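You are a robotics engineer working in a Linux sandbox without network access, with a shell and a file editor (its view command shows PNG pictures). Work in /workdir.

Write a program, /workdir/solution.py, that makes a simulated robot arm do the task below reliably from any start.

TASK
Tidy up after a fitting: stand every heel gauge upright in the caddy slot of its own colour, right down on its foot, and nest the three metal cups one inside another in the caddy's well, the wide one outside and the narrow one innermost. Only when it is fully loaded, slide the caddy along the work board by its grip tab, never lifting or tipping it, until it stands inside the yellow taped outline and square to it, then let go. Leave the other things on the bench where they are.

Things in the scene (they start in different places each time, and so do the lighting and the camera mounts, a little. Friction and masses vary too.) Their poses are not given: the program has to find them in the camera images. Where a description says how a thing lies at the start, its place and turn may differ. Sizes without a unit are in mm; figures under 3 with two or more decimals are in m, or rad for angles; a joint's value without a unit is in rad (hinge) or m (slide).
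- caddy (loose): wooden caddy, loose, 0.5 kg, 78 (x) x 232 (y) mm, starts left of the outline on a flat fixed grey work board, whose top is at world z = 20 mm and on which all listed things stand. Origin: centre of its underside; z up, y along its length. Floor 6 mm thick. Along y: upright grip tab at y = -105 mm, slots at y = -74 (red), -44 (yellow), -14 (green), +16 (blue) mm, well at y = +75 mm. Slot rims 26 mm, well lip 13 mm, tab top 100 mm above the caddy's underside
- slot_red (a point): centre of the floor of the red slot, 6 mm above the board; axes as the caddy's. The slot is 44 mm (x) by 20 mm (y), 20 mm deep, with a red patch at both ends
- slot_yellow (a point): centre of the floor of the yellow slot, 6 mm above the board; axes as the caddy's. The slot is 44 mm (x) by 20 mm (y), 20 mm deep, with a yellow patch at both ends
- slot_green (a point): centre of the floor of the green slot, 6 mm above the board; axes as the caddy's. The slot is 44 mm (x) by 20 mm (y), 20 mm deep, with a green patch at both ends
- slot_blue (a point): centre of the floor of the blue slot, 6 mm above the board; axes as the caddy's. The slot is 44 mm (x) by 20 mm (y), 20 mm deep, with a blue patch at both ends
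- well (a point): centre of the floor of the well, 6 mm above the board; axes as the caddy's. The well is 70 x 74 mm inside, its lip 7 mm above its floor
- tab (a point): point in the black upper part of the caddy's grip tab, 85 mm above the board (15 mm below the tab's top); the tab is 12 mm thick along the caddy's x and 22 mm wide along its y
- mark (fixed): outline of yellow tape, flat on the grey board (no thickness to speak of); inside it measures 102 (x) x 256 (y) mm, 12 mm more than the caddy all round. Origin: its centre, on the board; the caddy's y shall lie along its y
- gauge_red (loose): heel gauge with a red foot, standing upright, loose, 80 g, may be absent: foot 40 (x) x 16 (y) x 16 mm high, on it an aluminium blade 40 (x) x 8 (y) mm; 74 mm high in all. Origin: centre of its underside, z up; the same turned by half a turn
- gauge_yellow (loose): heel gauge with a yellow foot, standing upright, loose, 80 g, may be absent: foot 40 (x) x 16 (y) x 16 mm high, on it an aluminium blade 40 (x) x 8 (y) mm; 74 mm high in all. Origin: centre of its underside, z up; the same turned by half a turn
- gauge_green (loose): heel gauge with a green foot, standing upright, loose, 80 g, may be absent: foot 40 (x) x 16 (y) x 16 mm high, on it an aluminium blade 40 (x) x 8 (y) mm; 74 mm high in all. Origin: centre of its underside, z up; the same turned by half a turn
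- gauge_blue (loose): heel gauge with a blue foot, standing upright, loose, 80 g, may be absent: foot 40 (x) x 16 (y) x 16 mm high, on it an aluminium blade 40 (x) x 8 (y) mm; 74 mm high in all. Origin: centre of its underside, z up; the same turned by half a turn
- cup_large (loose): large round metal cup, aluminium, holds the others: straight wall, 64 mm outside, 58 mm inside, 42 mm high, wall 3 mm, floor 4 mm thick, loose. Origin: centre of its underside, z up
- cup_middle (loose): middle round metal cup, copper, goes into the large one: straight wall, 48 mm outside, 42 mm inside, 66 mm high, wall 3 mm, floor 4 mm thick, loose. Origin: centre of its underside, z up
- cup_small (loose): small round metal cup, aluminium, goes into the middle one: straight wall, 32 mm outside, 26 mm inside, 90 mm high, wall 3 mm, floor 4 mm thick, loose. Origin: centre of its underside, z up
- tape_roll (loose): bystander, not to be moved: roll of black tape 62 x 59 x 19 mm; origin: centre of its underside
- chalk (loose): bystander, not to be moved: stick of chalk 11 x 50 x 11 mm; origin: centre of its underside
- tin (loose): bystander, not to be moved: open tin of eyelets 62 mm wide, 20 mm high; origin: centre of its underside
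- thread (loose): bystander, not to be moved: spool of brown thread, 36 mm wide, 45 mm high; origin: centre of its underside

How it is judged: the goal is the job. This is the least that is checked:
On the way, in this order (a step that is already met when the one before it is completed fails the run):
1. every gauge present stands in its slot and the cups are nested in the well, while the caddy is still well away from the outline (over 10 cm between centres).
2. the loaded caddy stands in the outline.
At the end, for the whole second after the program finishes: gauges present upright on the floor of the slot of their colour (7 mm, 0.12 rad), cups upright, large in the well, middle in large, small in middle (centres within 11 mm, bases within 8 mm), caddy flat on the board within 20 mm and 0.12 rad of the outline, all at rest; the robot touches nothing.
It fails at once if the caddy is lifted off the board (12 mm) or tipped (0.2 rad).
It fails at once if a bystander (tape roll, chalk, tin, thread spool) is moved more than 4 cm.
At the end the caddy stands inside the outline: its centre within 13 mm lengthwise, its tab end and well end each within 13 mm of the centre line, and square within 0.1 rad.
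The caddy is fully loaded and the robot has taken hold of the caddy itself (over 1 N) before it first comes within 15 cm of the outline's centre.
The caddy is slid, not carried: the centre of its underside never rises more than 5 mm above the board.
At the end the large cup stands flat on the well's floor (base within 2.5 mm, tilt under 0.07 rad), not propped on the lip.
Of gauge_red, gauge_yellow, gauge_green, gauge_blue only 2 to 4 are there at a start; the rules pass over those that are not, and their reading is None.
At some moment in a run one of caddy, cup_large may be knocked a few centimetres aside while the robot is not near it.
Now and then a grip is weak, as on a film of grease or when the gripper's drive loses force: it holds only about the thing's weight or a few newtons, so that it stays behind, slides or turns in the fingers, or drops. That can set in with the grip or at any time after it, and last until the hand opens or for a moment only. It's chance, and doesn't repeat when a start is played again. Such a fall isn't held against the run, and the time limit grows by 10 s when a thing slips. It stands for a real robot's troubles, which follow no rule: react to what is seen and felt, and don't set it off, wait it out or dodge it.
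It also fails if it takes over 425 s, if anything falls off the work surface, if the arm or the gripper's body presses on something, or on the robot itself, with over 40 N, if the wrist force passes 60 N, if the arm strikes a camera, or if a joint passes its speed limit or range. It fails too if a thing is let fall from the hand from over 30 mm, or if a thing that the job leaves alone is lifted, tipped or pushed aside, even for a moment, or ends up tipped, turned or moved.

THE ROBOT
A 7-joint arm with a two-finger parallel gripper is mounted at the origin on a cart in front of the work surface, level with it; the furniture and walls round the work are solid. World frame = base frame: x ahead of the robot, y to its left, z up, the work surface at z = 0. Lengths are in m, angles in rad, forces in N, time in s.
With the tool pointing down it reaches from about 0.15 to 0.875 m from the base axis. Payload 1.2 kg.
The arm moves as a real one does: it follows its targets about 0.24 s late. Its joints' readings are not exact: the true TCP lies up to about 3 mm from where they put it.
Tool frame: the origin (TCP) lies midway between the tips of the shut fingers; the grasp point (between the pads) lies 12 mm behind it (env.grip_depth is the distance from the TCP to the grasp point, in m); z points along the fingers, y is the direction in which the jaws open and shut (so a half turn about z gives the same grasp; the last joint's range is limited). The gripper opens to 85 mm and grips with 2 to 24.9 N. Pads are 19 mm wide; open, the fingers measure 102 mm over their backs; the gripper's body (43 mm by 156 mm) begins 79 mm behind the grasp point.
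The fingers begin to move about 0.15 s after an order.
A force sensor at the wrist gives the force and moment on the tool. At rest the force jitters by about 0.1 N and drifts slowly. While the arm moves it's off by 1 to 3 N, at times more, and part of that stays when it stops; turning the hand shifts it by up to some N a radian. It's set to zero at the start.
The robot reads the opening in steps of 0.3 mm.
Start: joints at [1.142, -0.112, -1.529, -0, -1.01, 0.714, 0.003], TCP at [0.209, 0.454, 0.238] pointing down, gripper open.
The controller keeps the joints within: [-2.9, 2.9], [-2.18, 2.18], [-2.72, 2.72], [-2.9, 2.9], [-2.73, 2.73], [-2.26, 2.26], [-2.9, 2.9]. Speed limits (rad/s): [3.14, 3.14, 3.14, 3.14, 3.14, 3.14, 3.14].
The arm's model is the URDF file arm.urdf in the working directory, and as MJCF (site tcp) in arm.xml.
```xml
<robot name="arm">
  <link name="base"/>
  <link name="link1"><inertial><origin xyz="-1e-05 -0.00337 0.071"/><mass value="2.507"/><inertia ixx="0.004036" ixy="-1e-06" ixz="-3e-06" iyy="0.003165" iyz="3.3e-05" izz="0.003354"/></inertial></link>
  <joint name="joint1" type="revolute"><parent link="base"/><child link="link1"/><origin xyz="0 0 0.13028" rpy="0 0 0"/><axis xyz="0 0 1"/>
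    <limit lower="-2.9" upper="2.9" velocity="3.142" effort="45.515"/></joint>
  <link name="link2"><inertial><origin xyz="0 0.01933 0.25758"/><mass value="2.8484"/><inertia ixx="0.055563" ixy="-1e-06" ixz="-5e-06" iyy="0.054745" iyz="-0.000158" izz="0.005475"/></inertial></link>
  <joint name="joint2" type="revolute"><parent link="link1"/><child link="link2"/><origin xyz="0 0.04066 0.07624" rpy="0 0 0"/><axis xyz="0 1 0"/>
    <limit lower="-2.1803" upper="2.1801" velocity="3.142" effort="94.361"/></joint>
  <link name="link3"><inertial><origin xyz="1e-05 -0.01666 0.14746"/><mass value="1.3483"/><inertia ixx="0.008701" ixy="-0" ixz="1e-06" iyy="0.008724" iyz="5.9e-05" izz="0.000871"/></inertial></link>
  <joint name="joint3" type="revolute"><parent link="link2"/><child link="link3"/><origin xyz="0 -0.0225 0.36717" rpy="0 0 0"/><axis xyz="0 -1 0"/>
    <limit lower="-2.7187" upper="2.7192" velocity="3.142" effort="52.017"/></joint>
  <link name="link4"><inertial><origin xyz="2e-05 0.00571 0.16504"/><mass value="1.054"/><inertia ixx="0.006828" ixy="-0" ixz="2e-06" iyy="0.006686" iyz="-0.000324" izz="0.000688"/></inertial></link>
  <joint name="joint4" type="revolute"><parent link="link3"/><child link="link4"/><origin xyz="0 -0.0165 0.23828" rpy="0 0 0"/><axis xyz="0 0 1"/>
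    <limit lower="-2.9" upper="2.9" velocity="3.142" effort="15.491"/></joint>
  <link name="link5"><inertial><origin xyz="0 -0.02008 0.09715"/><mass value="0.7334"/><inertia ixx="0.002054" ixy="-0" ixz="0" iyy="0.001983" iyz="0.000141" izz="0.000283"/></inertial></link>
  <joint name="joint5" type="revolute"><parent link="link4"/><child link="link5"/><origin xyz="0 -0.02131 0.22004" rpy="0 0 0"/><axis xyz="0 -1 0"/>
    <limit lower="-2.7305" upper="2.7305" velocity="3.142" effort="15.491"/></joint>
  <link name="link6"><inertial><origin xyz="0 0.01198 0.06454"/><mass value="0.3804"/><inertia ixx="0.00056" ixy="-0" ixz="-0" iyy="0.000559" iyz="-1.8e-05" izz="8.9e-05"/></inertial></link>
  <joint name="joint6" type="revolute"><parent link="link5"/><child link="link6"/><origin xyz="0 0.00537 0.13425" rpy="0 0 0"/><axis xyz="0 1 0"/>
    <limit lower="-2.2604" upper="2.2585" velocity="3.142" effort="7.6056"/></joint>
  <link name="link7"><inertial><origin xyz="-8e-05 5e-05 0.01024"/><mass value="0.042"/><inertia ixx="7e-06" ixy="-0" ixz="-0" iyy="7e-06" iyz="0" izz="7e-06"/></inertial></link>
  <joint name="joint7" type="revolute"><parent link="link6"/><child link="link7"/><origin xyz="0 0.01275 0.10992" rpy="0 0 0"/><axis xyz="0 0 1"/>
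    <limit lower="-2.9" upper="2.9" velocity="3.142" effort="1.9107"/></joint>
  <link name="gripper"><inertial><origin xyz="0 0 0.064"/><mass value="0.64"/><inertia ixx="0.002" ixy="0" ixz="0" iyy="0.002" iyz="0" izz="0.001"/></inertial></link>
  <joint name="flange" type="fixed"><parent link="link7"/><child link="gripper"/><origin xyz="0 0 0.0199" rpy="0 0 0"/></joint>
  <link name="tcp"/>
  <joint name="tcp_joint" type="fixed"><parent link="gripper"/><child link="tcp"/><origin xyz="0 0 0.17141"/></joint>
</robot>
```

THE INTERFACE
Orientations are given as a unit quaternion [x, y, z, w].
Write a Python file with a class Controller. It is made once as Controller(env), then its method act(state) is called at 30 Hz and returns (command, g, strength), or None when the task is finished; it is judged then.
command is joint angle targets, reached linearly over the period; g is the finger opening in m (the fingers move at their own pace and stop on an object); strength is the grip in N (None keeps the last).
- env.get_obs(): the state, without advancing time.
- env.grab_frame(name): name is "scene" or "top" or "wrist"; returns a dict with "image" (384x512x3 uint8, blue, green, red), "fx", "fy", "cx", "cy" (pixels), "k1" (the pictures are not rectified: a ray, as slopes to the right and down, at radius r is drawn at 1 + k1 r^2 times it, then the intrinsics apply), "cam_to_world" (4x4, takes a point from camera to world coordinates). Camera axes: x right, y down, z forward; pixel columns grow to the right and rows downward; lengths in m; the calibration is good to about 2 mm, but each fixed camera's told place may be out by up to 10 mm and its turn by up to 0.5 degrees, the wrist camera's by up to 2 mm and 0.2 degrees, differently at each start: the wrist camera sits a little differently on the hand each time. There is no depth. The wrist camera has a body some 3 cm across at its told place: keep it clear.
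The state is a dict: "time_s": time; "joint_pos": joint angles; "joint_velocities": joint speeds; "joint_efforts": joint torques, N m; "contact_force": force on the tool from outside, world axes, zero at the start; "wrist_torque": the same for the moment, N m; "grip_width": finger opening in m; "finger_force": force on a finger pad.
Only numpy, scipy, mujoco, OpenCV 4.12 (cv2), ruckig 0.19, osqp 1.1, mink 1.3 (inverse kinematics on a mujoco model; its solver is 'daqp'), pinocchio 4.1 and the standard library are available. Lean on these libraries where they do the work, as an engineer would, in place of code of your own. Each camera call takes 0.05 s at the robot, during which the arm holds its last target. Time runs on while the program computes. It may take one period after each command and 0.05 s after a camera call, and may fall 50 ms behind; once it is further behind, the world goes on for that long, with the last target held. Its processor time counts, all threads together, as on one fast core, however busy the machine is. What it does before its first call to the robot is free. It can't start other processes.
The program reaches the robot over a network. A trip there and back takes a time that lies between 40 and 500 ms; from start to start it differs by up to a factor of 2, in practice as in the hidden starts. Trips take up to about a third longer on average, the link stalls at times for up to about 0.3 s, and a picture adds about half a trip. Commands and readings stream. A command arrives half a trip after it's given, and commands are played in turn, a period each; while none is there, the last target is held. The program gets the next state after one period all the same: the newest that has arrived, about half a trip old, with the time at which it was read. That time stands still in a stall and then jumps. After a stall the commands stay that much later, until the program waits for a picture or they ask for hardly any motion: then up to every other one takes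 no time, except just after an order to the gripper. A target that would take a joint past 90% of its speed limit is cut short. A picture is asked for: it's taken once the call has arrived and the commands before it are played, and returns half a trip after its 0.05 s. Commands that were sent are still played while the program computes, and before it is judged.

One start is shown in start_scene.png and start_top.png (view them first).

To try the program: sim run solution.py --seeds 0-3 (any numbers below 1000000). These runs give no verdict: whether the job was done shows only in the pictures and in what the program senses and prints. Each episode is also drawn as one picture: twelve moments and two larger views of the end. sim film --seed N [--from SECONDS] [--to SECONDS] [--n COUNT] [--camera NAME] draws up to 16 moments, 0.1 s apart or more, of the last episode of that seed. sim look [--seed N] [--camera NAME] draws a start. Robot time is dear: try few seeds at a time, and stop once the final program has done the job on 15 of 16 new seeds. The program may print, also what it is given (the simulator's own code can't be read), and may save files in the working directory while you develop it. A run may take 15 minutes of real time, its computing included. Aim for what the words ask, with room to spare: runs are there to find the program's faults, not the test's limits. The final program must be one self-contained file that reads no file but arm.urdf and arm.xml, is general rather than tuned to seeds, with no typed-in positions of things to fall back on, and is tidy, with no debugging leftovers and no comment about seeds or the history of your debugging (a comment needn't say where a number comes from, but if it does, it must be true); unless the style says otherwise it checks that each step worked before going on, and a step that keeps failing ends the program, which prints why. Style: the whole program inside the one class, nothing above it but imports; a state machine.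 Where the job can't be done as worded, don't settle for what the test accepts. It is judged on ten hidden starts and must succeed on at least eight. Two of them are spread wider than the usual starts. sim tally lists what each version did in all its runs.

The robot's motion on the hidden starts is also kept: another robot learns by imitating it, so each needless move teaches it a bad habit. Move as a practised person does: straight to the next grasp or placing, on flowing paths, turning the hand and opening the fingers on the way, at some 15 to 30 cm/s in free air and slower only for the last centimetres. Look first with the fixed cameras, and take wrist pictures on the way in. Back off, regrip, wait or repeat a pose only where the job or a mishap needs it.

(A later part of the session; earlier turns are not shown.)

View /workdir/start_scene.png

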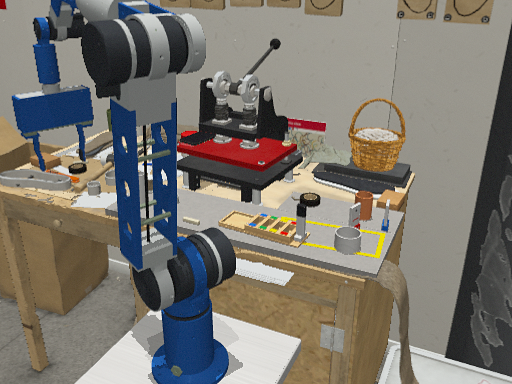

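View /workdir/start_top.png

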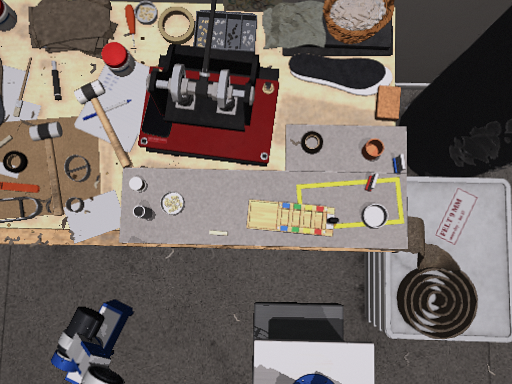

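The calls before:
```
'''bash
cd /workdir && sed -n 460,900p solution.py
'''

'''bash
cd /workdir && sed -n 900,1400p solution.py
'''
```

```text
        outer = list(self.CUPS)[list(self.CUPS).index(name) - 1]
        return self._pose(self.loaded[outer][:3, 3] + (0, 0, self.CUP_FLOOR))

    def _seat_pose(self):
        """Where the hand is when the thing it holds stands in its place. A cup may go in turned."""
        def turned(yaw):
            return place @ self._pose(rotvec=(0, 0, yaw)) @ np.linalg.inv(self.held)

        place = self.poses["caddy"] @ self._place(self.thing)
        if self.thing in self.GAUGES:
            return turned(0)
        return next((turned(yaw) for yaw in (0, -0.4, 0.4, -0.8) if self._clearance(turned(yaw), self.width)[1] > 0.012),
                    turned(0))

    def _tab_pose(self):
        caddy = self.poses["caddy"]
        position = self._apply(caddy, np.array((0, self.TAB_Y, self.TAB_Z - self.env.grip_depth)))
        return self._down(position, self._yaw(caddy) - np.pi / 2)

    def _ends_apart(self, pose, other):
        """The furthest that an end of the caddy moves between two poses, along or across it."""
        ends = np.array(((0, 0.116, 0), (0, -0.116, 0)))
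        return np.abs(self._apply(np.linalg.inv(other) @ pose, ends) - ends)[:, :2].max()

    def _gap(self, points, name, pose):
        """The least distance from the points to a body (tubes taken as solid); negative inside."""
        local, gaps = self._apply(np.linalg.inv(pose), points), []
        for part in self.shapes[name]:
            beyond = np.abs(local - part.centre) - part.half
            if part.outer:
                beyond = np.c_[np.linalg.norm(local[:, :2], axis=1) - part.outer, beyond[:, 2]]
            gaps.append(np.linalg.norm(np.maximum(beyond, 0), axis=1) + np.minimum(beyond.max(axis=1), 0))
        return np.min(gaps, initial=1.0)

    def _clearance(self, hand, opening, ignore=None):
        """How near the fingers, and the rest of the hand, come to anything but `ignore`."""
        cloud = np.vstack([self._cloud(name) for name in self.poses.keys() - {ignore, "mark"}])
        gaps = {}
        for name, pose in self._hand_bodies(hand, opening).items():
            own = self._apply(pose, self.models[name].points)
            near = np.all((cloud > own.min(axis=0) - 0.03) & (cloud < own.max(axis=0) + 0.03), axis=1)
            gaps[name] = min(self._gap(cloud[near], name, pose), self._gap(own, "press", self.poses["press"]),
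                             own[:, 2].min() - self.board_z)
            if name in ("left", "right"):
                gaps[name] = min(gaps[name], self._gap(own, "caddy", self.poses["caddy"]))
        return min(gaps["left"], gaps["right"]), min(gaps["hand"], gaps["camera"])

    def _reachable(self, joints, hands):
        """The joints at the end if the arm can follow the hand through the poses, else None."""
        self.trial.update(joints)
        for start, goal in itertools.pairwise(hands):
            if not 0.28 < np.linalg.norm(self._apply(goal, np.array((0, 0, -0.3)))[:2]) < 0.8:
                return None
            for hand in self._between(start, goal, np.linspace(0.1, 1, 10)):
                self._follow(self.trial, hand, 3, 0.3)
                shift, turn = self._difference(self._tcp(self.trial), hand)
                if np.linalg.norm(shift) > 0.002 or np.linalg.norm(turn) > 0.02:
                    return None
        return self.trial.q.copy()

    def _plan_pick_up(self, name):
        """The best grip on a fallen thing, as (hand, width), that also lets it be set down. A grip
        leans by some angle from the thing's axis; beyond 60 degrees it cannot stand the thing up."""
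        pose, height = self.poses[name], self._height(name)
        if name in self.CUPS:
            level = np.arctan2(pose[2, 1], pose[2, 0])
            jaws = [(level + a, self._width(name)) for a in np.arange(16) * np.pi / 8]
        else:
            jaws = [(a * np.pi / 2, 0.040 if a % 2 else 0.008) for a in range(4)]
        leans = np.radians((0, 30, 45, 60, 90, 135, -30, -45, -60, -90, -135))
        options = []
        for (spin, width), lean, share in itertools.product(jaws, leans, (0.5, 0.75, 0.3)):
            along = max(share * height, 0.026) if lean else height - 0.008
            axis = pose @ self._pose((0, 0, along), (0, 0, spin)) @ self._pose(rotvec=(0, np.pi + lean, 0))
            tilt = np.arccos(np.clip(-axis[2, 2], -1, 1))
            cost = max(tilt, abs(lean)) + abs(axis[2, 1]) + abs(lean) / 4 + 2 * (abs(lean) > 1.1) + 2 * abs(share - 0.5)
            if tilt < 1.1:
                options.append((cost, axis, width))
        for _, axis, width in sorted(options, key=lambda option: option[0]):
            for depth in (0.012, 0.008, 0.004) + (0.001, -0.002) * (width == 0.040):
                hand = axis @ self._pose((0, 0, depth))
                rooms = (self._clearance(hand @ self._pose((0, 0, -back)), width + self.SPARE, name) for back in (0, 0.02))
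                if all(fingers > 0.0005 and rest > 0.01 for fingers, rest in rooms):
                    joints = self._reachable(self.commanded.q, [self.target, self._raised(hand, 0.08), hand])
                    if joints is not None and self._plan_put_down(np.linalg.inv(hand) @ pose, hand, joints, width) is not None:
                        return hand, width
                    break
        return None

    def _plan_put_down(self, held, start, joints, width):
        """A hand pose that sets the held thing on a free spot: upright or, if the grip does not
        allow that, on its side with its top towards the robot, where a leaning hand has room."""
        name, hand, stance = self.thing, np.linalg.inv(held), np.eye(4)
        if hand[2, 2] > -0.4:
            stance = min((self._pose(rotvec=a * np.pi / 2 * hand[:3, 1]) for a in (-1, 1)), key=lambda s: (s @ hand)[2, 2])
        stance = self._resting(name, stance, 0.0)
        spots = self._board_points(0.02, 0.05)
        spots = spots[~self._occupied(spots, name, 0.045 if self._upright(stance) else 0.075)]
        for other in self.poses.keys() - {name}:
            if other == "press" or not self._upright(self.poses[other]):
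                spots = spots[cdist(spots[:, :2], self._cloud(other)[:, :2]).min(axis=1) > 0.09]
        spots = spots[np.argsort(np.linalg.norm(spots[:, :2] - start[:2, 3], axis=1))]
        for spot in spots[::3][:8] + (0, 0, self.board_z):
            places = [self._pose(spot, (0, 0, yaw)) @ stance for yaw in np.arange(12) * np.pi / 6]
            options = [place @ hand for place in places if self._upright(place) or place[0, 2] < -0.4]
            for option in sorted(options, key=lambda pose: np.linalg.norm(self._difference(start, pose)[1]))[:7]:
                fingers, rest = self._clearance(option, width + self.SPARE, name)
                way = [start, self._raised(start, 0.08), self._raised(option, 0.08), option,
                       self._raised(option, 0.08), self._down(spot + (0, 0, 0.12), 0)]
                if fingers > 0.0003 and rest > 0.012 and self._reachable(joints, way) is not None:
                    return option
        return None

    def _plan_slide(self):
        """Legs that take the caddy to the outline: straight if that clears the bystanders, else
        with the sideways part done sooner. The arm yields under the drag, so it aims a little beyond."""
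        goal = self._standing(self.poses["mark"], self.poses["caddy"][2, 3]) @ np.linalg.inv(self.caddy_in_hand)
        shift, turn = self._difference(self._hand(), goal)
        shift[2] = 0
        shift *= 1 + self.DRAG_YIELD / max(np.linalg.norm(shift), 0.03)
        along = self._leg((0, shift[1], 0), self.SLIDE_SPEED)
        others = [self._cloud(name) for name in self.BYSTANDERS if name in self.poses]
        plans = []
        for share in (1.0, 0.6, 0.35):
            length = max(abs(shift[0]), self.TURN_RADIUS * np.linalg.norm(turn))
            speed = np.clip(length / max(share * (along.duration - 0.2), 0.3), 0.005, self.SLIDE_SPEED)
            legs, gap = [along, self._leg((shift[0], 0, 0), speed, turn)], np.inf
            for clock, cloud in itertools.product(np.linspace(0.1, 1, 19) * along.duration, others):
                caddy = self._along(self.target, legs, clock) @ self.caddy_in_hand
                outside = np.abs(self._apply(np.linalg.inv(caddy), cloud)[:, :2]) - self.shapes["caddy"][0].half[:2]
                gap = min(gap, outside.max(axis=1).min())
            plans.append((min(gap, 0.012), legs))
        return max(plans, key=lambda plan: plan[0])[1]

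    def _lookouts(self, first):
        """Places above which to hold the hand so as to see the whole board, from `first` outwards."""
        points, places = self._board_points(0.02, 0.02)[:, :2], []
        place = first[:2]
        while len(points):
            place = points[np.linalg.norm(points - place, axis=1).argmin()] if places else place
            nearby = points[np.abs(points - place).max(axis=1) < self.HUNT_REACH]
            places.append(nearby.mean(axis=0) if places else place)
            points = points[np.abs(points - places[-1]).max(axis=1) > self.HUNT_REACH - 0.015]
        return places

    # ------------------------------------------------------------------ looking

    def _look_fixed(self, camera):
        view = self._prepare(self.env.grab_frame(camera))
        self._register(view)
        return view

    def _look_wrist(self):
        view = self._prepare(self.env.grab_frame("wrist"))
        self.reading = self.env.get_obs()
        view.hand = view.cam_to_world @ np.linalg.inv(self.mount)
        view.blockers = self._hand_bodies(view.hand, self.reading["grip_width"])
        del view.blockers["camera"]
        for finger in ("left", "right"):
            self._blank(view, finger, view.blockers[finger])
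        return view

    def _find_held(self, view):
        """Updates the thing's pose in the hand, and says whether it could be made out. It is taken
        to sit as it was gripped unless having slid or turned explains the picture clearly better."""
        name, others = self.thing, self._others(view, self.thing)
        pads, expected = view.hand @ self._pose((0, 0, -self.env.grip_depth)), view.hand @ self.held
        firm = self._fit(view, name, expected, self.HELD_FIRM, pads)
        centred = self._pose(view.hand[:3, 1] * (view.hand[:3, 1] @ (firm - expected)[:3, 3])) @ expected
        slid, _ = self._best(view, name, [centred], self._grid((0, 0, 0.024), 0.0005) @ view.hand[:3, :3].T, 0, others)
        options = [(firm, 1.0), (self._fit(view, name, slid, self.HELD_SLID, pads), 0.93)]
        if max(self._support(view, name, pose) for pose, _ in options) < self.SURE:
            offsets = self._grid((0.01, 0, 0.022), 0.002) @ view.hand[:3, :3].T
            turned = [self._best(view, name, [pads @ self._pose(rotvec=(0, a, 0)) @ np.linalg.inv(pads) @ centred],
                                 offsets, 1, others, 100) for a in np.arange(-16, 17) * 0.04]
            options += [(self._fit(view, name, pose, self.HELD_TURNED, pads), 0.85)
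                        for pose, _ in sorted(turned, key=lambda result: -result[1])[:4]]
        pose, _ = max(options, key=lambda option: option[1] * self._support(view, name, option[0], 0))
        view.blockers[name] = pose
        if self._support(view, name, pose) < 0.5:
            return False
        held = np.linalg.inv(view.hand) @ pose
        pitch = np.arctan2(held[0, 2], held[2, 2])
        self.held = self._pose(held[:3, 3], (0, pitch if abs(held[0, 2]) > 0.03 else np.pi, 0))
        return True

    def _put_caddy(self, pose):
        self.poses["caddy"] = pose
        self.poses.update({name: pose @ place for name, place in self.loaded.items()})

    def _find_caddy(self, view):
        """Updates the caddy's pose, looking further afield if it has been knocked."""
        known = self.poses["caddy"]
        for reach, turn in ((0.008, 0.04), (0.07, 0.4)):
            self._put_caddy(known)
            self._put_caddy(self._search(view, "caddy", known, reach, turn)[0])
            pose = self._fit(view, "caddy", self.poses["caddy"], self.SEEN_FIRST)
            self._put_caddy(pose)
            if self._support(view, "caddy", pose) > self.SURE:
                self._put_caddy(self._standing(pose, pose[2, 3]))
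                self.board_z = pose[2, 3]
                return True
        self._put_caddy(known)
        return False

    def _in_view(self, view, name):
        """Whether enough of a thing shows in the picture to judge it."""
        edges = self._features(view, name, self.poses[name], self._others(view, name)).edges
        return len(edges) > 0.2 * len(self.models[name].points)

    def _seated(self, view, name):
        """How well the picture shows a thing standing right down in its place. Where that is
        sure, the thing is noted as loaded."""
        caddy, place = self.poses["caddy"], self._place(name)
        pose, _ = self._search(view, name, caddy @ place, 0.004, 0.04)
        empty = name == "cup_large" and "cup_middle" not in self.loaded
        for spread in (self.MAYBE_PROPPED,) * 2 if empty else (self.IN_PLACE,):
            pose = self._fit(view, name, pose, spread)
        score = self._support(view, name, pose)
        if name in self.CUPS:
            propped = score > self.SURE and pose[2, 2] < np.cos(0.06)
        else:
            higher, _ = self._search(view, name, self._raised(pose, self.ENTRY[name]), 0.004, 0.04)
            propped = self._support(view, name, higher) > 1.2 * score
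        if propped:
            return 0.0
        found = np.linalg.inv(caddy) @ pose
        if score > self.SURE and np.abs(found - place)[:2, 3].max() < 0.008:
            self.loaded[name] = self._standing(found, place[2, 3]) if name in self.CUPS else place
            self.poses[name] = caddy @ self.loaded[name]
            return score
        return min(score, self.SURE)

    def _check_load(self, view, names):
        """The first of the loaded things named that is in view and plainly not in its place, if any."""
        for name in [name for name in self.loaded if name in names]:
            if self._in_view(view, name) and self._seated(view, name) < 0.48:
                self.doubted.add(name)
                return name
        return None

    def _find_fallen(self, view, name, place):
        """Searches the board and the caddy around `place` for a thing lying in any way."""
        points = np.r_[place, 0] + self._grid((self.HUNT_REACH, self.HUNT_REACH, 0), 0.006)
        points = points[self._on_board(points, 0.0)]
        free = ~self._occupied(points, name, 0.0)
        local = self._apply(np.linalg.inv(self.poses["caddy"]), points)[:, :2]
        on_caddy = points[np.all(np.abs(local) < self.shapes["caddy"][0].half[:2] + 0.01, axis=1)]
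        points = np.vstack([points[free], on_caddy + (0, 0, self.FLOOR), on_caddy + (0, 0, 0.026)])
        sides = [side for side in (points[points[:, 1] < place[1]], points[points[:, 1] >= place[1]]) if len(side)]
        results = []
        for stances, count in ((self._stances(name), 2), (self._fallen_stances(name), 24)):
            rough = [self._best(view, name, [self._pose(side.mean(axis=0)) @ stance], side - side.mean(axis=0), 4, {}, 40)
                     for side in sides for stance in stances]
            tried = []
            for pose, _ in sorted(rough, key=lambda result: -result[1]):
                centre = self._centre(name, pose)
                if len(tried) < count and sum(np.linalg.norm(centre - other) < 0.025 for other in tried) < 8:
                    tried.append(centre)
                    results.append(self._refine(view, name, pose))
            pose, score = max(results, key=lambda result: result[1], default=(None, 0))
            if score > 0.85:
                break
        return pose if score > self.SURE else None

    def _refine(self, view, name, pose):
        """Fits a thing from a rough pose, both freely and as resting on the board (which is
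        preferred); returns the better pose and its support."""
        def rated(pose, bonus):
            shown = len(self._features(view, name, pose, self._others(view, name)).edges)
            score = self._support(view, name, pose) * min(shown / (0.3 * len(self.models[name].points)), 1)
            return bonus * score, pose, score

        pose, _ = self._search(view, name, pose, 0.008, 0.15)
        free = pose
        for _ in range(2):
            free = self._fit(view, name, free, self.FALLEN, self._pose(self._centre(name, free)))
            free = self._raised(free, max(self.board_z - self._apply(free, self.models[name].points)[:, 2].min(), 0))
        up = free[2, :3]
        if name in self.CUPS:
            ups = np.array(((0, 0, 1), (0, 0, -1), np.r_[up[:2], 0] / (np.linalg.norm(up[:2]) + 1e-9)))
        else:
            ups = np.array(((0, 0, 1), (1, 0, 0), (-1, 0, 0), (0, 0.9976, -0.069), (0, -0.9976, -0.069)))
        level = np.eye(4)
        level[:3, :3] = free[:3, :3] @ Rotation.align_vectors([up], [ups[np.argmax(ups @ up)]])[0].as_matrix()
        resting = self._pose((*self._centre(name, free)[:2], 0)) @ self._resting(name, level, self.board_z)
        resting, _ = self._search(view, name, resting, 0.008, 0.1)
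        resting = self._fit(view, name, resting, self.SEEN_CLOSE, self._pose(self._centre(name, resting)))
        return max(rated(free, 1.0), rated(resting, 1.06), key=lambda result: result[0])[1:]

    def _mouth_checked(self, view, name, pose):
        """The pose, end for end if need be: the end of a cup that faces the camera is the open
        one if the rim's inner edge shows there."""
        if name not in self.CUPS:
            return pose
        radius, height = self.CUPS[name]
        reverse = pose @ self._pose((0, 0, height), (np.pi, 0, 0))
        if self._apply(np.linalg.inv(pose), view.eye)[2] < height / 2:
            pose, reverse = reverse, pose
        features = self._features(view, name, pose, self._others(view, name))
        local = self._apply(np.linalg.inv(pose), features.edges)
        inner = (local[:, 2] > height - 1e-4) & (np.linalg.norm(local[:, :2], axis=1) < radius - 0.002)
        rim = SimpleNamespace(edges=features.edges[inner], normals=features.normals[inner])
        return pose if not inner.any() or len(self._match(view, rim, 1.0)[0]) > 0.35 * inner.sum() else reverse

    def _find_mark(self, view):
        pose, _ = self._search(view, "mark", self._standing(self.poses["mark"]), 0.006, 0.02)
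        self.poses["mark"] = self._standing(self._fit(view, "mark", pose, (0.003, 0.003, 0.0005, 0.002, 0.002, 0.01)))

    # ------------------------------------------------------------------ sensing and the fingers

    def _hand(self):
        """Where the joint readings put the hand."""
        self.measured.update(np.array(self.reading["joint_pos"]))
        return self._tcp(self.measured)

    @staticmethod
    def _tcp(configuration):
        return configuration.get_transform_frame_to_world("tcp", "site").as_matrix()

    def _force(self):
        return np.array(self.reading["contact_force"])

    def _blocked(self):
        """A test of whether something has come to push up against the hand."""
        rest = self._force()[2]
        return lambda: self._force()[2] - rest > self.BLOCKED_FORCE

    def _dropped(self):
        """Whether the fingers have closed past what they held; notes where that was first felt."""
        if self.slipped_at is None and self.reading["grip_width"] < self.width - 0.004:
            self.slipped_at = self._hand()[:3, 3]
        return self.slipped_at is not None

    def _wait(self, seconds, until=lambda: False):
        for _ in range(round(seconds / self.PERIOD)):
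            if until():
                return True
            yield
        return until()

    def _arrived(self, tolerance=0.004):
        near = np.linalg.norm(self._hand()[:3, 3] - self.target[:3, 3]) < tolerance
        return near and np.abs(self.reading["joint_velocities"]).max() < 0.03

    def _close(self, width, strength):
        """Grips, and says whether the fingers press firmly on something of the given width."""
        def touching():
            return self.reading["grip_width"] < width + 0.003

        yield from self._wait(0.15)
        self.opening, self.strength, self.width, self.slipped_at = 0.0, strength, width, None
        if not (yield from self._wait(2.0, touching)):
            return False
        firm = yield from self._wait(0.6, lambda: self.reading["finger_force"] > 0.5 * strength)
        return firm and not self._dropped()

    def _open(self, opening):
        """Lets go, and says whether the fingers have opened."""
        self.opening = opening
        return (yield from self._wait(2.5, lambda: self.reading["grip_width"] > self.width + 0.002
                                      and self.reading["finger_force"] < 1))

    def _set_down(self, hand, straight, slow):
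        """Lowers what is held to the pose `hand` until it is felt to stand; says whether it got there."""
        def low():
            return self._hand()[2, 3] < hand[2, 3] + 0.0045

        def standing():
            return self._force()[2] - rest > 2.0 and low()

        def trouble():
            return self._dropped() or (blocked() and not low())

        rest, blocked = self._force()[2], self._blocked()
        stopped = yield from self._lower(self._raised(hand, -0.0012), straight, trouble, slow)
        for _ in range(3):
            yield from self._wait(1.5, lambda: stopped or trouble() or standing() or self._arrived(0.0008))
            stopped = stopped or trouble()
            if stopped or standing():
                break
            stopped = yield from self._move(self._raised(self.target, -0.002), self.CREEP_SPEED, trouble)
        return not stopped and low()

    # ------------------------------------------------------------------ motion

    def _leg(self, shift, speed, turn=(0, 0, 0)):
        """A straight move from rest to rest, with its jerk-limited progress at each period."""
        plan, trajectory = ruckig.InputParameter(1), ruckig.Trajectory(1)
        length = max(np.linalg.norm(shift), self.TURN_RADIUS * np.linalg.norm(turn), 1e-5)
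        plan.target_position, plan.max_velocity = [length], [speed]
        plan.max_acceleration, plan.max_jerk = [0.9], [4.5]
        ruckig.Ruckig(1).calculate(plan, trajectory)
        times = np.linspace(0, trajectory.duration, int(trajectory.duration / self.PERIOD) + 2)
        progress = np.array([trajectory.at_time(t)[0][0] for t in times]) / length
        return SimpleNamespace(shift=np.array(shift, float), turn=np.array(turn, float), length=length,
                               start=0.0, duration=times[-1], times=times, progress=progress)

    @staticmethod
    def _time_to(leg, distance):
        """How long a leg takes to cover a distance."""
        return np.interp(distance, leg.progress * leg.length, leg.times)

    def _along(self, origin, legs, clock):
        """The pose that overlapping legs have led to at a given time."""
        done = np.array([np.interp(clock - leg.start, leg.times, leg.progress) for leg in legs])
        return self._shifted(origin, done @ [leg.shift for leg in legs], done @ [leg.turn for leg in legs])

    def _play(self, legs, watch=None, opening=None):
        """Runs overlapping legs, which add up to one smooth path. `opening` is a time and the
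        order for the fingers at that time. Slows where the joints cannot keep up. Brakes, and
        says so, if `watch` turns true."""
        origin, clock, rate, stopped = self.target, 0.0, 1.0, False
        while clock < max(leg.start + leg.duration for leg in legs) and rate > 0:
            stopped = stopped or bool(watch and watch())
            rate -= 0.2 * stopped
            keeping_up = np.linalg.norm((self._tcp(self.commanded) - self.target)[:3, 3]) < 0.001
            clock += max(rate, 0) * self.PERIOD * (1 if keeping_up else 0.3)
            if opening and clock >= opening[0]:
                self.opening = opening[1]
            self.target = self._along(origin, legs, clock)
            self._follow(self.commanded, self.target)
            yield
        return stopped

    def _follow(self, configuration, hand, steps=2, largest=0.035):
        """Moves a configuration to a hand pose, no joint by more than `largest` in each step."""
        self.tool_task.set_target(mink.SE3.from_matrix(hand))
        for _ in range(steps):
            change = mink.solve_ik(configuration, [self.tool_task, self.posture_task], 1.0, "daqp", limits=self.limits)
            configuration.integrate_inplace(change * min(1, largest / (np.abs(change).max() + 1e-9)), 1.0)

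    def _move(self, goal, speed, watch=None):
        shift, turn = self._difference(self.target, goal)
        return (yield from self._play([self._leg(shift, speed, turn)], watch))

    def _lower(self, goal, straight, watch, slow=0.0):
        """Goes down to the goal: lined up for the last `straight` metres, creeping the last `slow`."""
        shift, turn = self._difference(self.target, goal)
        slow = min(slow, -shift[2], 0.03)
        aside = self._leg((*shift[:2], 0), self.APPROACH_SPEED, turn)
```

```text
        aside = self._leg((*shift[:2], 0), self.APPROACH_SPEED, turn)
        down = self._leg((0, 0, shift[2] + slow), self.APPROACH_SPEED)
        creep = self._leg((0, 0, -slow), self.CREEP_SPEED)
        down.start = max(aside.duration - self._time_to(down, -shift[2] - straight) - 0.1, 0)
        creep.start = down.start + max(down.duration - 0.25, 0)
        return (yield from self._play([aside, down, creep], watch))

    def _needed_height(self, hands, opening=0.0):
        """For each hand pose, the least height at which the fingers, what they hold, the gripper's
        body and the camera all pass well above everything near."""
        cloud = np.vstack([self._cloud(name) for name in self.poses])
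        reach = max(opening, self.opening) / 2 + 0.004
        probes = [((0, reach, 0), 0.028, 0.02), ((0, -reach, 0), 0.028, 0.02), (self.mount[:3, 3], 0.03, 0.035),
                  ((0, 0.06, -0.08), 0.035, 0.02), ((0, -0.06, -0.08), 0.035, 0.02), ((0, 0, -0.3), 0.09, 0.1)]
        if self.held is not None:
            radius = max(self._width(self.thing) / 2, 0.02)
            margin = 0.028 + radius * (self.held[2, 2] > -0.95)
            probes += [(self._apply(self.held, np.array((0, 0, z))), radius + 0.022, margin)
                       for z in (0, self._height(self.thing))]
        hands, needed = np.array(hands), []
        for offset, radius, margin in probes:
            arms = hands[:, :3, :3] @ offset
            near = cdist(hands[:, :2, 3] + arms[:, :2], cloud[:, :2]) < radius
            needed.append(np.max(near * cloud[:, 2], axis=1, initial=self.board_z) + margin - arms[:, 2])
        return np.max(needed, axis=0)

    def _travel(self, goal, opening=None, watch=None, speed=TRAVEL_SPEED):
        """One arc up, across and down to the goal (or as low above it as is safe), turning the
        hand and setting the fingers on the way."""
        shift, turn = self._difference(self.target, goal)
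        across = self._leg((*shift[:2], 0), speed, turn)
        needed = self._needed_height(self._between(self.target, goal, across.progress), opening or 0.0)
        start, end = self.target[2, 3], max(goal[2, 3], needed[-1])
        peak = max(needed.max(), start, end)
        up, down = self._leg((0, 0, peak - start), speed), self._leg((0, 0, end - peak), speed)
        # The margin is not needed until the hand has begun to move sideways.
        early = needed - 0.015 * np.clip(1 - across.progress * across.length / 0.01, 0, 1)
        across.start = max(np.max((self._time_to(up, early - start) - across.times)[early > start], initial=0), 0)
        waits = across.start + across.times - self._time_to(down, peak - needed)
        down.start = max(np.max(waits[needed > end], initial=0), across.start + across.duration - down.duration,
                         up.duration - 0.2)
        return (yield from self._play([up, across, down], watch, opening and (across.start, opening)))

    # ------------------------------------------------------------------ models of the scene

    def _shapes(self):
        """Each thing's parts, in mm: boxes (centre, size) and tubes (radii, bottom, top), with
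        the paint of their sides and of their top."""
        def box(centre, size, side=None, top=None):
            return SimpleNamespace(centre=np.array(centre) / 1e3, half=np.array(size) / 2e3,
                                   outer=None, side=side, top=top or side)

        def tube(outer, inner, low, high, side=None, top=None):
            part = box((0, 0, (low + high) / 2), (2 * outer, 2 * outer, high - low), side, top)
            part.outer, part.inner = outer / 1e3, inner / 1e3
            return part

        caddy = [box((0, 0, 3), (78, 232, 6), "wood"), box((0, 114, 9.5), (78, 4, 7)),
                 box((0, -105, 39), (12, 20, 66)), box((0, -105, 86), (12, 22, 28), "black")]
        caddy += [box((0, y, 16), (44, 10, 20)) for y in (-89, -59, -29, 1, 31)]
        mark = []
        for s in (-1, 1):
            caddy += [box((30.5 * s, -29, 16), (17, 130, 20)), box((37 * s, 74, 9.5), (4, 76, 7))]
            caddy += [box((30.5 * s, y * 1e3, 26.5), (13, 19.2, 0), c) for c, y in self.SLOT_Y.items()]
            mark += [box((57 * s, 0, 0), (12, 280, 0), "yellow"), box((0, 134 * s, 0), (102, 12, 0), "yellow")]
        shapes = {
            "caddy": caddy, "mark": mark,
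            "tape_roll": [tube(30, 17, 0, 19, "black")],
            "tin": [tube(31, 29.5, 0, 20, "metal"), tube(22, 0, 0, 8, None, "cream")],
            "thread": [tube(18, 0, 42, 45, None, "shiny"), tube(15, 0, 3, 42), tube(18, 0, 0, 3)],
            "chalk": [box((0, 0, 5.5), (11, 50, 11), "cream")],
            "hand": [box((0, 0, -131), (43, 156, 80)), tube(35, 0, -265, -171), tube(85, 0, -345, -265)],
            "camera": [box((0, 0, 0), (34, 34, 34))]}
        for name, (radius, height) in self.CUPS.items():
            side, rim = ("copper", "copper") if name == "cup_middle" else ("metal", "shiny")
            r = radius * 1e3
            shapes[name] = [tube(r, r - 3, 0, height * 1e3, side, rim), tube(r - 3, 0, 0.5, 4, side)]
        for name, colour in zip(self.GAUGES, self.SLOT_Y):
            shapes[name] = [box((0, 0, 7.9), (39.3, 15.5, 14.6), colour),
                            box((0, 0, 44.35), (39.3, 7.5, 58.3), "metal", "shiny")]
        for name, s in (("left", 1), ("right", -1)):
            shapes[name] = [box((0, 4.5 * s, -15.5), (19, 8, 31)), box((0, 8.5 * s, -54), (19, 10, 46)),
                            box((0, 20 * s, -84), (21, 36, 14))]
        shapes["board"] = [box((1e3 * np.mean(xs), 1e3 * np.mean(ys), 10), (1e3 * np.ptp(xs), 1e3 * np.ptp(ys), 20),
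                               "metal") for xs, ys in self.BOARD]
        turn = Rotation.from_euler("z", -self.PRESS_YAW)
        shapes["press"] = [box(1e3 * (turn.apply((x, y, 0)) + np.array(size) / 2), 1e3 * np.array(size))
                           for x, y, *size in self.PRESS]
        return shapes

    def _build_twin(self):
        """The MuJoCo copy of the scene, for sight lines. A hollow tube is a ring of staves."""
        spec, box = mujoco.MjSpec(), mujoco.mjtGeom.mjGEOM_BOX
        for name, parts in self.shapes.items():
            body = spec.worldbody.add_body(name=name, mocap=True)
            for part in parts:
                if part.outer and part.inner:
                    middle, wall = (part.outer + part.inner) / 2, part.outer - part.inner
                    for a in np.arange(20) * np.pi / 10:
                        body.add_geom(type=box, pos=part.centre + middle * np.array((np.cos(a), np.sin(a), 0)),
                                      quat=(np.cos(a / 2), 0, 0, np.sin(a / 2)),
                                      size=(wall / 2.4, middle * 0.16, part.half[2]))
                elif part.outer:
                    body.add_geom(type=mujoco.mjtGeom.mjGEOM_CYLINDER, pos=part.centre, size=(part.outer, part.half[2], 0))
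                elif part.half[2]:
                    body.add_geom(type=box, pos=part.centre, size=part.half)
        self.twin = spec.compile()
        self.twin_data = mujoco.MjData(self.twin)

    def _arrange_twin(self, poses):
        """Puts the given bodies in place and all others out of the way."""
        self.twin_data.mocap_pos[:] = (0, 0, -5)
        for name, pose in poses.items():
            index = self.twin.body(name).mocapid[0]
            self.twin_data.mocap_pos[index] = pose[:3, 3]
            mujoco.mju_mat2Quat(self.twin_data.mocap_quat[index], pose[:3, :3].ravel())
        mujoco.mj_kinematics(self.twin, self.twin_data)

    def _hand_bodies(self, hand, opening):
        return {"hand": hand, "camera": hand @ self.mount,
                "left": hand @ self._pose((0, opening / 2, 0)),
                "right": hand @ self._pose((0, -opening / 2, 0))}

    def _sample_shape(self, parts, step):
        """Points on a shape's edges with their directions, and points on its painted faces."""
        edges, spots, axes = [], [], np.eye(3)

        def along(half, spacing):
            count = max(int(round(2 * half / spacing)), 1)
            return ((np.arange(count) + 0.5) * 2 / count - 1) * half

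        def ring(radius, z, spacing):
            angles = along(np.pi, spacing / radius)
            return [(np.array((radius * np.cos(a), radius * np.sin(a), z)),
                     np.array((-np.sin(a), np.cos(a), 0))) for a in angles]

        for part in parts:
            c, h = part.centre, part.half
            if part.outer is None:
                for i, j, k in ((0, 1, 2), (1, 2, 0), (2, 0, 1)):
                    for a, b in {(s * h[j], t * h[k]) for s in (-1, 1) for t in (-1, 1)} if h[i] else ():
                        spacing = min(step, h[i] / 3) if part.top and h[2] else step if part.top else 2.5 * step
                        edges += [(c + u * axes[i] + a * axes[j] + b * axes[k], axes[i])
                                  for u in along(h[i], spacing)]
                    for w in {-h[i], h[i]} if h[j] and h[k] else ():
                        spacing = max(2 * step, np.sqrt(h[j] * h[k]) / 2.5)
                        spots += [(c + w * axes[i] + a * axes[j] + b * axes[k],
                                   part.top if i == 2 and w >= 0 else part.side)
                                  for a in along(h[j], spacing) for b in along(h[k], spacing)]
                continue
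            low, high = c[2] - h[2], c[2] + h[2]
            if part.inner or part.top != "cream":
                edges += ring(part.outer, high, step) + ring(part.outer, low, step)
            if part.inner:
                edges += ring(part.inner, high, step)
            middle, half = (part.outer + part.inner) / 2, (part.outer - part.inner) / 2
            for r in middle + along(half, 2 * step):
                spots += [(p, part.top) for p, _ in ring(r, high, 2 * step)]
                spots += [(p, part.side) for p, _ in ring(r, low, 2 * step)]
            for r, z in itertools.product({part.outer, part.inner} - {0}, c[2] + along(h[2], 4 * step)):
                spots += [(p, part.side) for p, _ in ring(r, z, 3 * step)]
        spots = [(p, self.EDGE_BINS + self.PAINTS.index(paint)) for p, paint in spots if paint]
        return SimpleNamespace(points=np.array([p for p, _ in edges]), directions=np.array([d for _, d in edges]),
                               spots=np.array([p for p, _ in spots]), layers=np.array([n for _, n in spots]))

    # ------------------------------------------------------------------ geometry

    @staticmethod
    def _pose(position=(0, 0, 0), rotvec=(0, 0, 0)):
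        pose = np.eye(4)
        pose[:3, :3] = cv2.Rodrigues(np.array(rotvec, float))[0]
        pose[:3, 3] = position
        return pose

    @staticmethod
    def _apply(pose, points):
        return points @ pose[:3, :3].T + pose[:3, 3]

    @staticmethod
    def _yaw(pose):
        return np.arctan2(pose[1, 0], pose[0, 0])

    @staticmethod
    def _upright(pose):
        return pose[2, 2] > 0.99

    def _raised(self, pose, height):
        return self._pose((0, 0, height)) @ pose

    def _standing(self, pose, z=None):
        """The pose set upright, on the board or at height `z`."""
        return self._pose((*pose[:2, 3], self.board_z if z is None else z), (0, 0, self._yaw(pose)))

    @staticmethod
    def _difference(start, goal):
        """The shift and the turn (as a rotation vector) from one pose to another."""
        return goal[:3, 3] - start[:3, 3], Rotation.from_matrix(goal[:3, :3] @ start[:3, :3].T).as_rotvec()

    def _shifted(self, pose, shift, turn):
        """The pose moved, and turned about its own origin."""
        return self._pose(pose[:3, 3] + shift, turn) @ self._pose(-pose[:3, 3]) @ pose

    def _between(self, start, goal, shares):
        shift, turn = self._difference(start, goal)
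        return [self._shifted(start, share * shift, share * turn) for share in shares]

    @staticmethod
    def _grid(reach, step):
        """Offsets along x, y and z that fill a box of the given half sizes."""
        lines = [np.arange(-round(r / step), round(r / step) + 1) * step for r in reach]
        return np.stack(np.meshgrid(*lines), -1).reshape(-1, 3)

    # ------------------------------------------------------------------ perception

    def _prepare(self, frame):
        """Turns a picture into layers: one per edge direction, then one per paint."""
        view = SimpleNamespace(**frame)
        view.eye, view.from_world = view.cam_to_world[:3, 3], np.linalg.inv(view.cam_to_world)
        view.blockers, view.cache = {}, {}
        image = view.image.astype(np.float32)
        smooth = cv2.GaussianBlur(image, (3, 3), 0.6)
        gx, gy = (cv2.Sobel(smooth, cv2.CV_32F, *order, scale=1 / 8) for order in ((1, 0), (0, 1)))
        xx, xy, yy = (cv2.transform(a * b, np.ones((1, 3))) for a, b in ((gx, gx), (gx, gy), (gy, gy)))
        view.tensor = cv2.merge((xx, xy, yy))
        energy = xx + yy + 1e-3
        strength = energy / (energy + 12) * np.sqrt(energy / cv2.dilate(energy, np.ones((3, 3))))
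        cos2, sin2 = (xx - yy) / energy, 2 * xy / energy
        layers = []
        for angle in np.arange(self.EDGE_BINS) * 2 * np.pi / self.EDGE_BINS:
            agreement = cv2.addWeighted(cos2, np.cos(angle), sin2, np.sin(angle), 0)
            layers.append(strength * np.maximum(2 * agreement - 1, 0))

        def above(values, limit, width):
            return np.clip((values - limit) / width + 0.5, 0, 1)

        hue, saturation, value = cv2.split(cv2.cvtColor(image, cv2.COLOR_BGR2HSV))
        hue[hue > 300] -= 360
        paint = {name: above(-np.abs(hue - centre), -width, 4) * above(value, 30, 10)
                 * above(-np.abs(saturation - (low + high) / 2), (low - high) / 2, 0.1)
                 for name, (centre, width, low, high) in self.HUES.items()}
        paint["black"] = above(-value, -60, 30)
        paint["metal"] = above(-saturation, -0.2, 0.1) * above(value, 45, 20)
        surroundings = cv2.medianBlur(value[::4, ::4].astype(np.uint8), 11)
        surroundings = cv2.resize(surroundings, value.shape[::-1]).astype(np.float32) + 1
        paint["shiny"] = paint["metal"] * above(value / surroundings, 1.08, 0.16)
        view.layers = np.stack(layers + [paint[name] for name in self.PAINTS])
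        return view

    def _blank(self, view, name, pose, layers=slice(None)):
        """Makes the layers non-committal where a body's boxes appear."""
        covered = np.zeros(view.image.shape[:2], np.uint8)
        for part in self.shapes[name]:
            corners = self._apply(pose, part.centre + self._grid((1, 1, 1), 1) * (part.half + 0.001))
            cv2.fillConvexPoly(covered, cv2.convexHull(np.round(self._project(view, corners)).astype(np.int32)), 1)
        view.layers[layers, covered > 0] = 0.15
        view.cache.clear()

    @staticmethod
    def _to_pixels(view, x, y, z):
        x, y = x / z, y / z
        scale = 1 + np.float32(view.k1) * np.minimum(x * x + y * y, 2)
        return (x * scale * np.float32(view.fx) + np.float32(view.cx),
                y * scale * np.float32(view.fy) + np.float32(view.cy))

    def _project(self, view, points):
        return np.stack(self._to_pixels(view, *self._apply(view.from_world, points).T), -1)

    def _features(self, view, name, pose, others):
        """The edge points and paint spots of a thing that the camera sees, in the world frame,
        with the edges' normals in the picture. `others` are the bodies that may hide them."""
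        eye, model = view.eye, self.models[name]
        points, directions = [model.points], [model.directions]
        wall = self.shapes[name][0]
        x, y, _ = self._apply(np.linalg.inv(pose), eye)
        if wall.outer and np.hypot(x, y) > wall.outer:
            for side in (-1, 1):
                angle = np.arctan2(y, x) + side * np.arccos(wall.outer / np.hypot(x, y))
                heights = np.arange(0.002 - wall.half[2], wall.half[2], 0.004)
                points.append(wall.centre + [(wall.outer * np.cos(angle), wall.outer * np.sin(angle), z)
                                             for z in heights])
                directions.append(np.tile((0, 0, 1), (len(heights), 1)))
        directions = np.vstack(directions) @ pose[:3, :3].T
        count = len(directions)
        points = self._apply(pose, np.vstack(points + [model.spots]))
        rays = points - eye
        ranges = np.linalg.norm(rays, axis=1)
        rays /= ranges[:, None]
        self._arrange_twin({**others, name: pose})
        hit, reached = np.empty(len(rays), np.int32), np.empty(len(rays))
        mujoco.mj_multiRay(self.twin, self.twin_data, eye, rays.ravel(), None, True, -1,
                           hit, reached, None, len(rays), 3.0)
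        pixels = self._project(view, points)
        seen = ((hit < 0) | (reached > ranges - 0.0015)) & np.all((pixels > 3) & (pixels < (508, 380)), axis=1)
        edges = seen[:count] & (np.abs(np.sum(directions * rays[:count], axis=1)) < 0.985)
        tangents = self._project(view, points[:count] + 1e-3 * directions) - pixels[:count]
        angles = np.arctan2(-tangents[edges, 0], tangents[edges, 1])
        bins = np.round(angles / np.pi * self.EDGE_BINS).astype(int) % self.EDGE_BINS
        return SimpleNamespace(edges=points[:count][edges], normals=np.c_[np.cos(angles), np.sin(angles)], bins=bins,
                               spots=points[count:][seen[count:]], layers=model.layers[seen[count:]])

    def _scores(self, view, features, offsets, slack=0, most=400):
        """How well the picture bears the features out (0 to 1) when they are shifted by each
        offset, allowing `slack` pixels of misfit: a geometric mean over edges and each paint."""
        if slack not in view.cache:
            kernel = np.ones((2 * slack + 1,) * 2)
            view.cache[slack] = np.stack([cv2.dilate(a, kernel) for a in view.layers]) if slack else view.layers
        paints = np.unique(features.layers)
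        shares = np.array([1 if self.PAINTS[n - self.EDGE_BINS] in ("metal", "shiny") else 2.5 for n in paints])
        groups = [(features.edges, features.bins, 0.5, most)]
        groups += [(features.spots[features.layers == n], features.layers[features.layers == n],
                    0.5 * share / shares.sum(), most // len(paints) + 1) for n, share in zip(paints, shares)]
        shifts = (offsets @ view.from_world[:3, :3].T).astype(np.float32).T
        height, width = view.image.shape[:2]
        scores = np.ones(len(offsets))
        for points, layers, weight, limit in groups:
            pick = np.linspace(0, len(points) - 1, min(len(points), limit)).astype(int)
            points = self._apply(view.from_world, points[pick]).astype(np.float32).T
            u, v = self._to_pixels(view, *(shift[:, None] + point for shift, point in zip(shifts, points)))
            rows = np.clip(v + 0.5, 0, height - 1).astype(np.int32) + layers[pick].astype(np.int32) * height
            values = view.cache[slack].ravel().take(rows * width + np.clip(u + 0.5, 0, width - 1).astype(np.int32))
            scores *= (0.03 + values.sum(axis=1) / max(len(pick), 1)) ** weight
        return scores

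    def _others(self, view, name):
        return {n: p for n, p in {**self.poses, **view.blockers}.items() if n != name}

    def _best(self, view, name, poses, offsets, slack, others, most=400):
        """The best of the poses, shifted by the best of the offsets, and its score."""
        results = []
        for pose in poses:
            scores = self._scores(view, self._features(view, name, pose, others), offsets, slack, most)
            results.append((self._pose(offsets[scores.argmax()]) @ pose, scores.max()))
        return max(results, key=lambda result: result[1])

    def _turned(self, pose, reach, step):
        """The pose turned about the vertical in steps, up to `reach` either way."""
        return [self._shifted(pose, 0, (0, 0, a)) for a in self._grid((reach, 0, 0), step)[:, 0]]

    def _search(self, view, name, guess, reach, turn):
        """Coarse-to-fine search over the board within `reach` and `turn` of a guess."""
        pixel = np.linalg.norm(guess[:3, 3] - view.eye) / view.fx
        radius = np.linalg.norm(self.models[name].points[:, :2], axis=1).max()
        if name in self.CUPS and guess[2, 2] > 0.9:
            turn = 0
        slack = int(np.clip(reach / pixel / 14, 1, 3))
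        pose, others = guess, self._others(view, name)
        for slack, step, most in ((slack, 1.7 * slack * pixel, 80), (0, 0.8 * pixel, 240)):
            angle = 1.5 * step / radius
            pose, score = self._best(view, name, self._turned(pose, turn, angle),
                                     self._grid((reach, reach, 0), step), slack, others, most)
            reach, turn = 1.6 * step, min(turn, angle)
        return pose, score

    def _match(self, view, features, reach):
        """Looks across each model edge for the picture's edge, up to `reach` pixels away. Returns
        the matched points, their normals and where along the normals the edges were found."""
        steps = np.arange(-reach - 0.5, reach + 1, 0.5)
        normals, pixels = features.normals, self._project(view, features.edges)
        lines = (pixels[:, None] + steps[:, None] * normals[:, None]).astype(np.float32)
        xx, xy, yy = cv2.remap(view.tensor, lines, None, cv2.INTER_CUBIC).transpose(2, 0, 1)
        nx, ny = normals.T[:, :, None]
        across = np.maximum(xx * nx * nx + 2 * xy * nx * ny + yy * ny * ny, 1e-3)
        before, middle, after = across[:, :-2], across[:, 1:-1], across[:, 2:]
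        peaks = (middle >= before) & (middle > after) & (middle > 0.75 * (xx + yy)[:, 1:-1])
        merit = peaks * middle / (middle + 12) * np.exp(-0.5 * (steps[1:-1] / reach) ** 2)
        rows = np.flatnonzero(merit.max(axis=1) > 0.3)
        peak = merit[rows].argmax(axis=1)
        a, b, c = (np.sqrt(values[rows, peak]) for values in (before, middle, after))
        offsets = steps[peak + 1] + 0.25 * (a - c) / (a - 2 * b + c - 1e-6)
        return features.edges[rows], normals[rows], np.sum(pixels[rows] * normals[rows], axis=1) + offsets

    def _fit(self, view, name, pose, spread, frame=None):
        """Sub-pixel fit of a thing's edges. `spread` says how far the pose may be out along and
        about the axes of `frame` (by default the world's axes at the thing's origin)."""
        frame = self._pose(pose[:3, 3]) if frame is None else frame
        relative, spread, shift = np.linalg.inv(frame) @ pose, np.array(spread), np.zeros(6)
        others = self._others(view, name)

        def moved(x):
            return frame @ self._pose(*(x * spread).reshape(2, 3)) @ relative

        def misfit(x, local, normals, found):
            pixels = self._project(view, self._apply(moved(x), local))
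            return np.r_[(np.sum(pixels * normals, axis=1) - found) / 0.6, x]

        for reach, loss in ((4.0, "soft_l1"), (2.5, "cauchy"), (1.5, "cauchy")):
            features = self._features(view, name, moved(shift), others)
            if len(features.edges) < 8:
                break
            points, normals, found = self._match(view, features, reach)
            local = self._apply(np.linalg.inv(moved(shift)), points)
            shift = least_squares(misfit, shift, loss=loss, max_nfev=8, args=(local, normals, found)).x
        return moved(shift)

    def _support(self, view, name, pose, slack=1):
        """How well a picture bears out a pose, from 0 to 1."""
        features = self._features(view, name, pose, self._others(view, name))
        return self._scores(view, features, np.zeros((1, 3)), slack)[0]

    def _register(self, view):
        """Corrects a fixed camera's told pose by fitting the board's edges."""
        camera = view.cam_to_world
        offsets = self._grid((0.03, 0.03, 0), 0.002) @ camera[:3, :3].T
        board, _ = self._best(view, "board", [np.eye(4)], offsets, 1, self._others(view, "board"))
        board = self._fit(view, "board", board, (0.005,) * 3 + (0.004,) * 3, camera)
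        view.cam_to_world = np.linalg.inv(board) @ camera
        view.eye, view.from_world = view.cam_to_world[:3, 3], np.linalg.inv(view.cam_to_world)

    def _on_board(self, points, margin):
        """Which points lie at least `margin` inside the board's edges."""
        def inside(x, y):
            return np.any([(x >= xs[0]) & (x <= xs[1]) & (y >= ys[0]) & (y <= ys[1]) for xs, ys in self.BOARD], axis=0)

        return np.all([inside(points[..., 0] + a, points[..., 1] + b)
                       for a, b in itertools.product((-margin, margin), repeat=2)], axis=0)

    def _board_points(self, step, margin):
        low, high = np.min(self.BOARD, axis=(0, 2)), np.max(self.BOARD, axis=(0, 2))
        points = np.r_[(low + high) / 2, 0] + self._grid((*(high - low) / 2, 0), step)
        return points[self._on_board(points, margin)]

    def _candidates(self, view, name, stances, count):
        """The best few places on the board for a thing in one of the stances (poses at x = y = 0),
        each refined, as (pose, score)."""
        step = 0.007 if name in ("caddy", "mark") else 0.004
        places = self._board_points(step, 0.012)
        places = places[~self._occupied(places, name, 0.015)]
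        places = places[np.argsort(places[:, 1])]
        scores = []
        for strip in np.array_split(places, 5):
            centre = strip.mean(axis=0)
            scores.append([self._scores(view, self._features(view, name, self._pose(centre) @ stance, {}),
                                        strip - centre, 1, 36) for stance in stances])
        scores = np.hstack(scores)
        which, scores = scores.argmax(axis=0), scores.max(axis=0)
        found = []
        for _ in range(count):
            i = scores.argmax()
            scores[np.linalg.norm(places - places[i], axis=1) < 0.025] = 0
            found.append(self._search(view, name, self._pose(places[i]) @ stances[which[i]], 2.5 * step,
                                      np.pi / len(stances) * (len(stances) > 1)))
        return sorted(found, key=lambda result: -result[1])

    def _stances(self, name):
        """The ways a thing can stand on the board, as poses at x = y = 0."""
        upright = self._pose((0, 0, self.board_z))
        if name in ("caddy", "mark"):
            return self._turned(upright, 0.7, 0.08)
        return [upright] if self.shapes[name][0].outer else self._turned(upright, 1.45, 0.26)

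    def _fallen_stances(self, name):
        """The ways a gauge or cup may lean or lie on the board, as poses at x = y = 0."""
        tilts = [(a, 0, 0) for a in (0.3, 0.8, 1.25, np.pi / 2)]
        yaws = np.arange(24) * np.pi / 12
        if name in self.GAUGES:
            tilts = [(a, 0, 0) for a in (0.3, 0.7, 1.15, 1.64)] + [(0, a, 0) for a in (0.4, 1.0, np.pi / 2)]
        return [self._resting(name, self._pose(rotvec=(0, 0, yaw)) @ self._pose(rotvec=tilt), self.board_z)
                for tilt in tilts for yaw in yaws]

    def _resting(self, name, turn, z):
        """The pose of a thing so turned, with its middle at x = y = 0 and its lowest point at `z`."""
        lowest = min((self.models[name].points @ turn[2, :3]).min(), 0)
        return self._pose((*-self._centre(name, turn)[:2], z - lowest)) @ turn

    def _occupied(self, points, name, margin):
        """Which points lie within `margin` of the footprint of something other than `name`."""
        taken = np.zeros(len(points), bool)
        for other in self.poses.keys() - {name, "mark", "press"} if name != "mark" else ():
            outline = cv2.boxPoints(cv2.minAreaRect(self._cloud(other)[:, :2].astype(np.float32)))
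            inside = np.ones(len(points), bool)
            for side in (outline[1] - outline[0], outline[2] - outline[1]):
                length = np.linalg.norm(side)
                inside &= np.abs((points[:, :2] - outline.mean(axis=0)) @ side) < length * (length / 2 + margin)
            taken |= inside
        return taken

    def _cloud(self, name):
        return self._apply(self.poses[name], self.models[name].points)

    def _find_all(self, top, scene):
        """Finds everything on the board from above; for the gauges, which may be absent, the side
        view gives a second opinion."""
        for name in ("caddy", "mark", "tape_roll", "cup_middle", "thread", "cup_large", "tin", "cup_small"):
            pose, score = self._candidates(top, name, self._stances(name), 3)[0]
            if score > 0.4:
                self.poses[name] = self._fit(top, name, pose, self.ON_BOARD)
        if "mark" in self.poses:
            for view, paint in itertools.product((top, scene), ("yellow", "cream")):
                self._blank(view, "mark", self.poses["mark"], self.EDGE_BINS + self.PAINTS.index(paint))
        rated = []
        for name in self.GAUGES:
            for pose, score in self._candidates(top, name, self._stances(name), 4):
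                second = self._search(scene, name, pose, 0.008, 0.1)[1]
                rated.append((max(score, (score + second) / 2), name, pose))
        for score, name, pose in sorted(rated, key=lambda entry: -entry[0]):
            if score > 0.41 and name not in self.poses and not self._occupied(pose[None, :3, 3], name, 0.01)[0]:
                self.poses[name] = self._fit(top, name, pose, self.ON_BOARD)
        pose, score = self._candidates(top, "chalk", self._stances("chalk"), 3)[0]
        if score > 0.5:
            self.poses["chalk"] = pose
```

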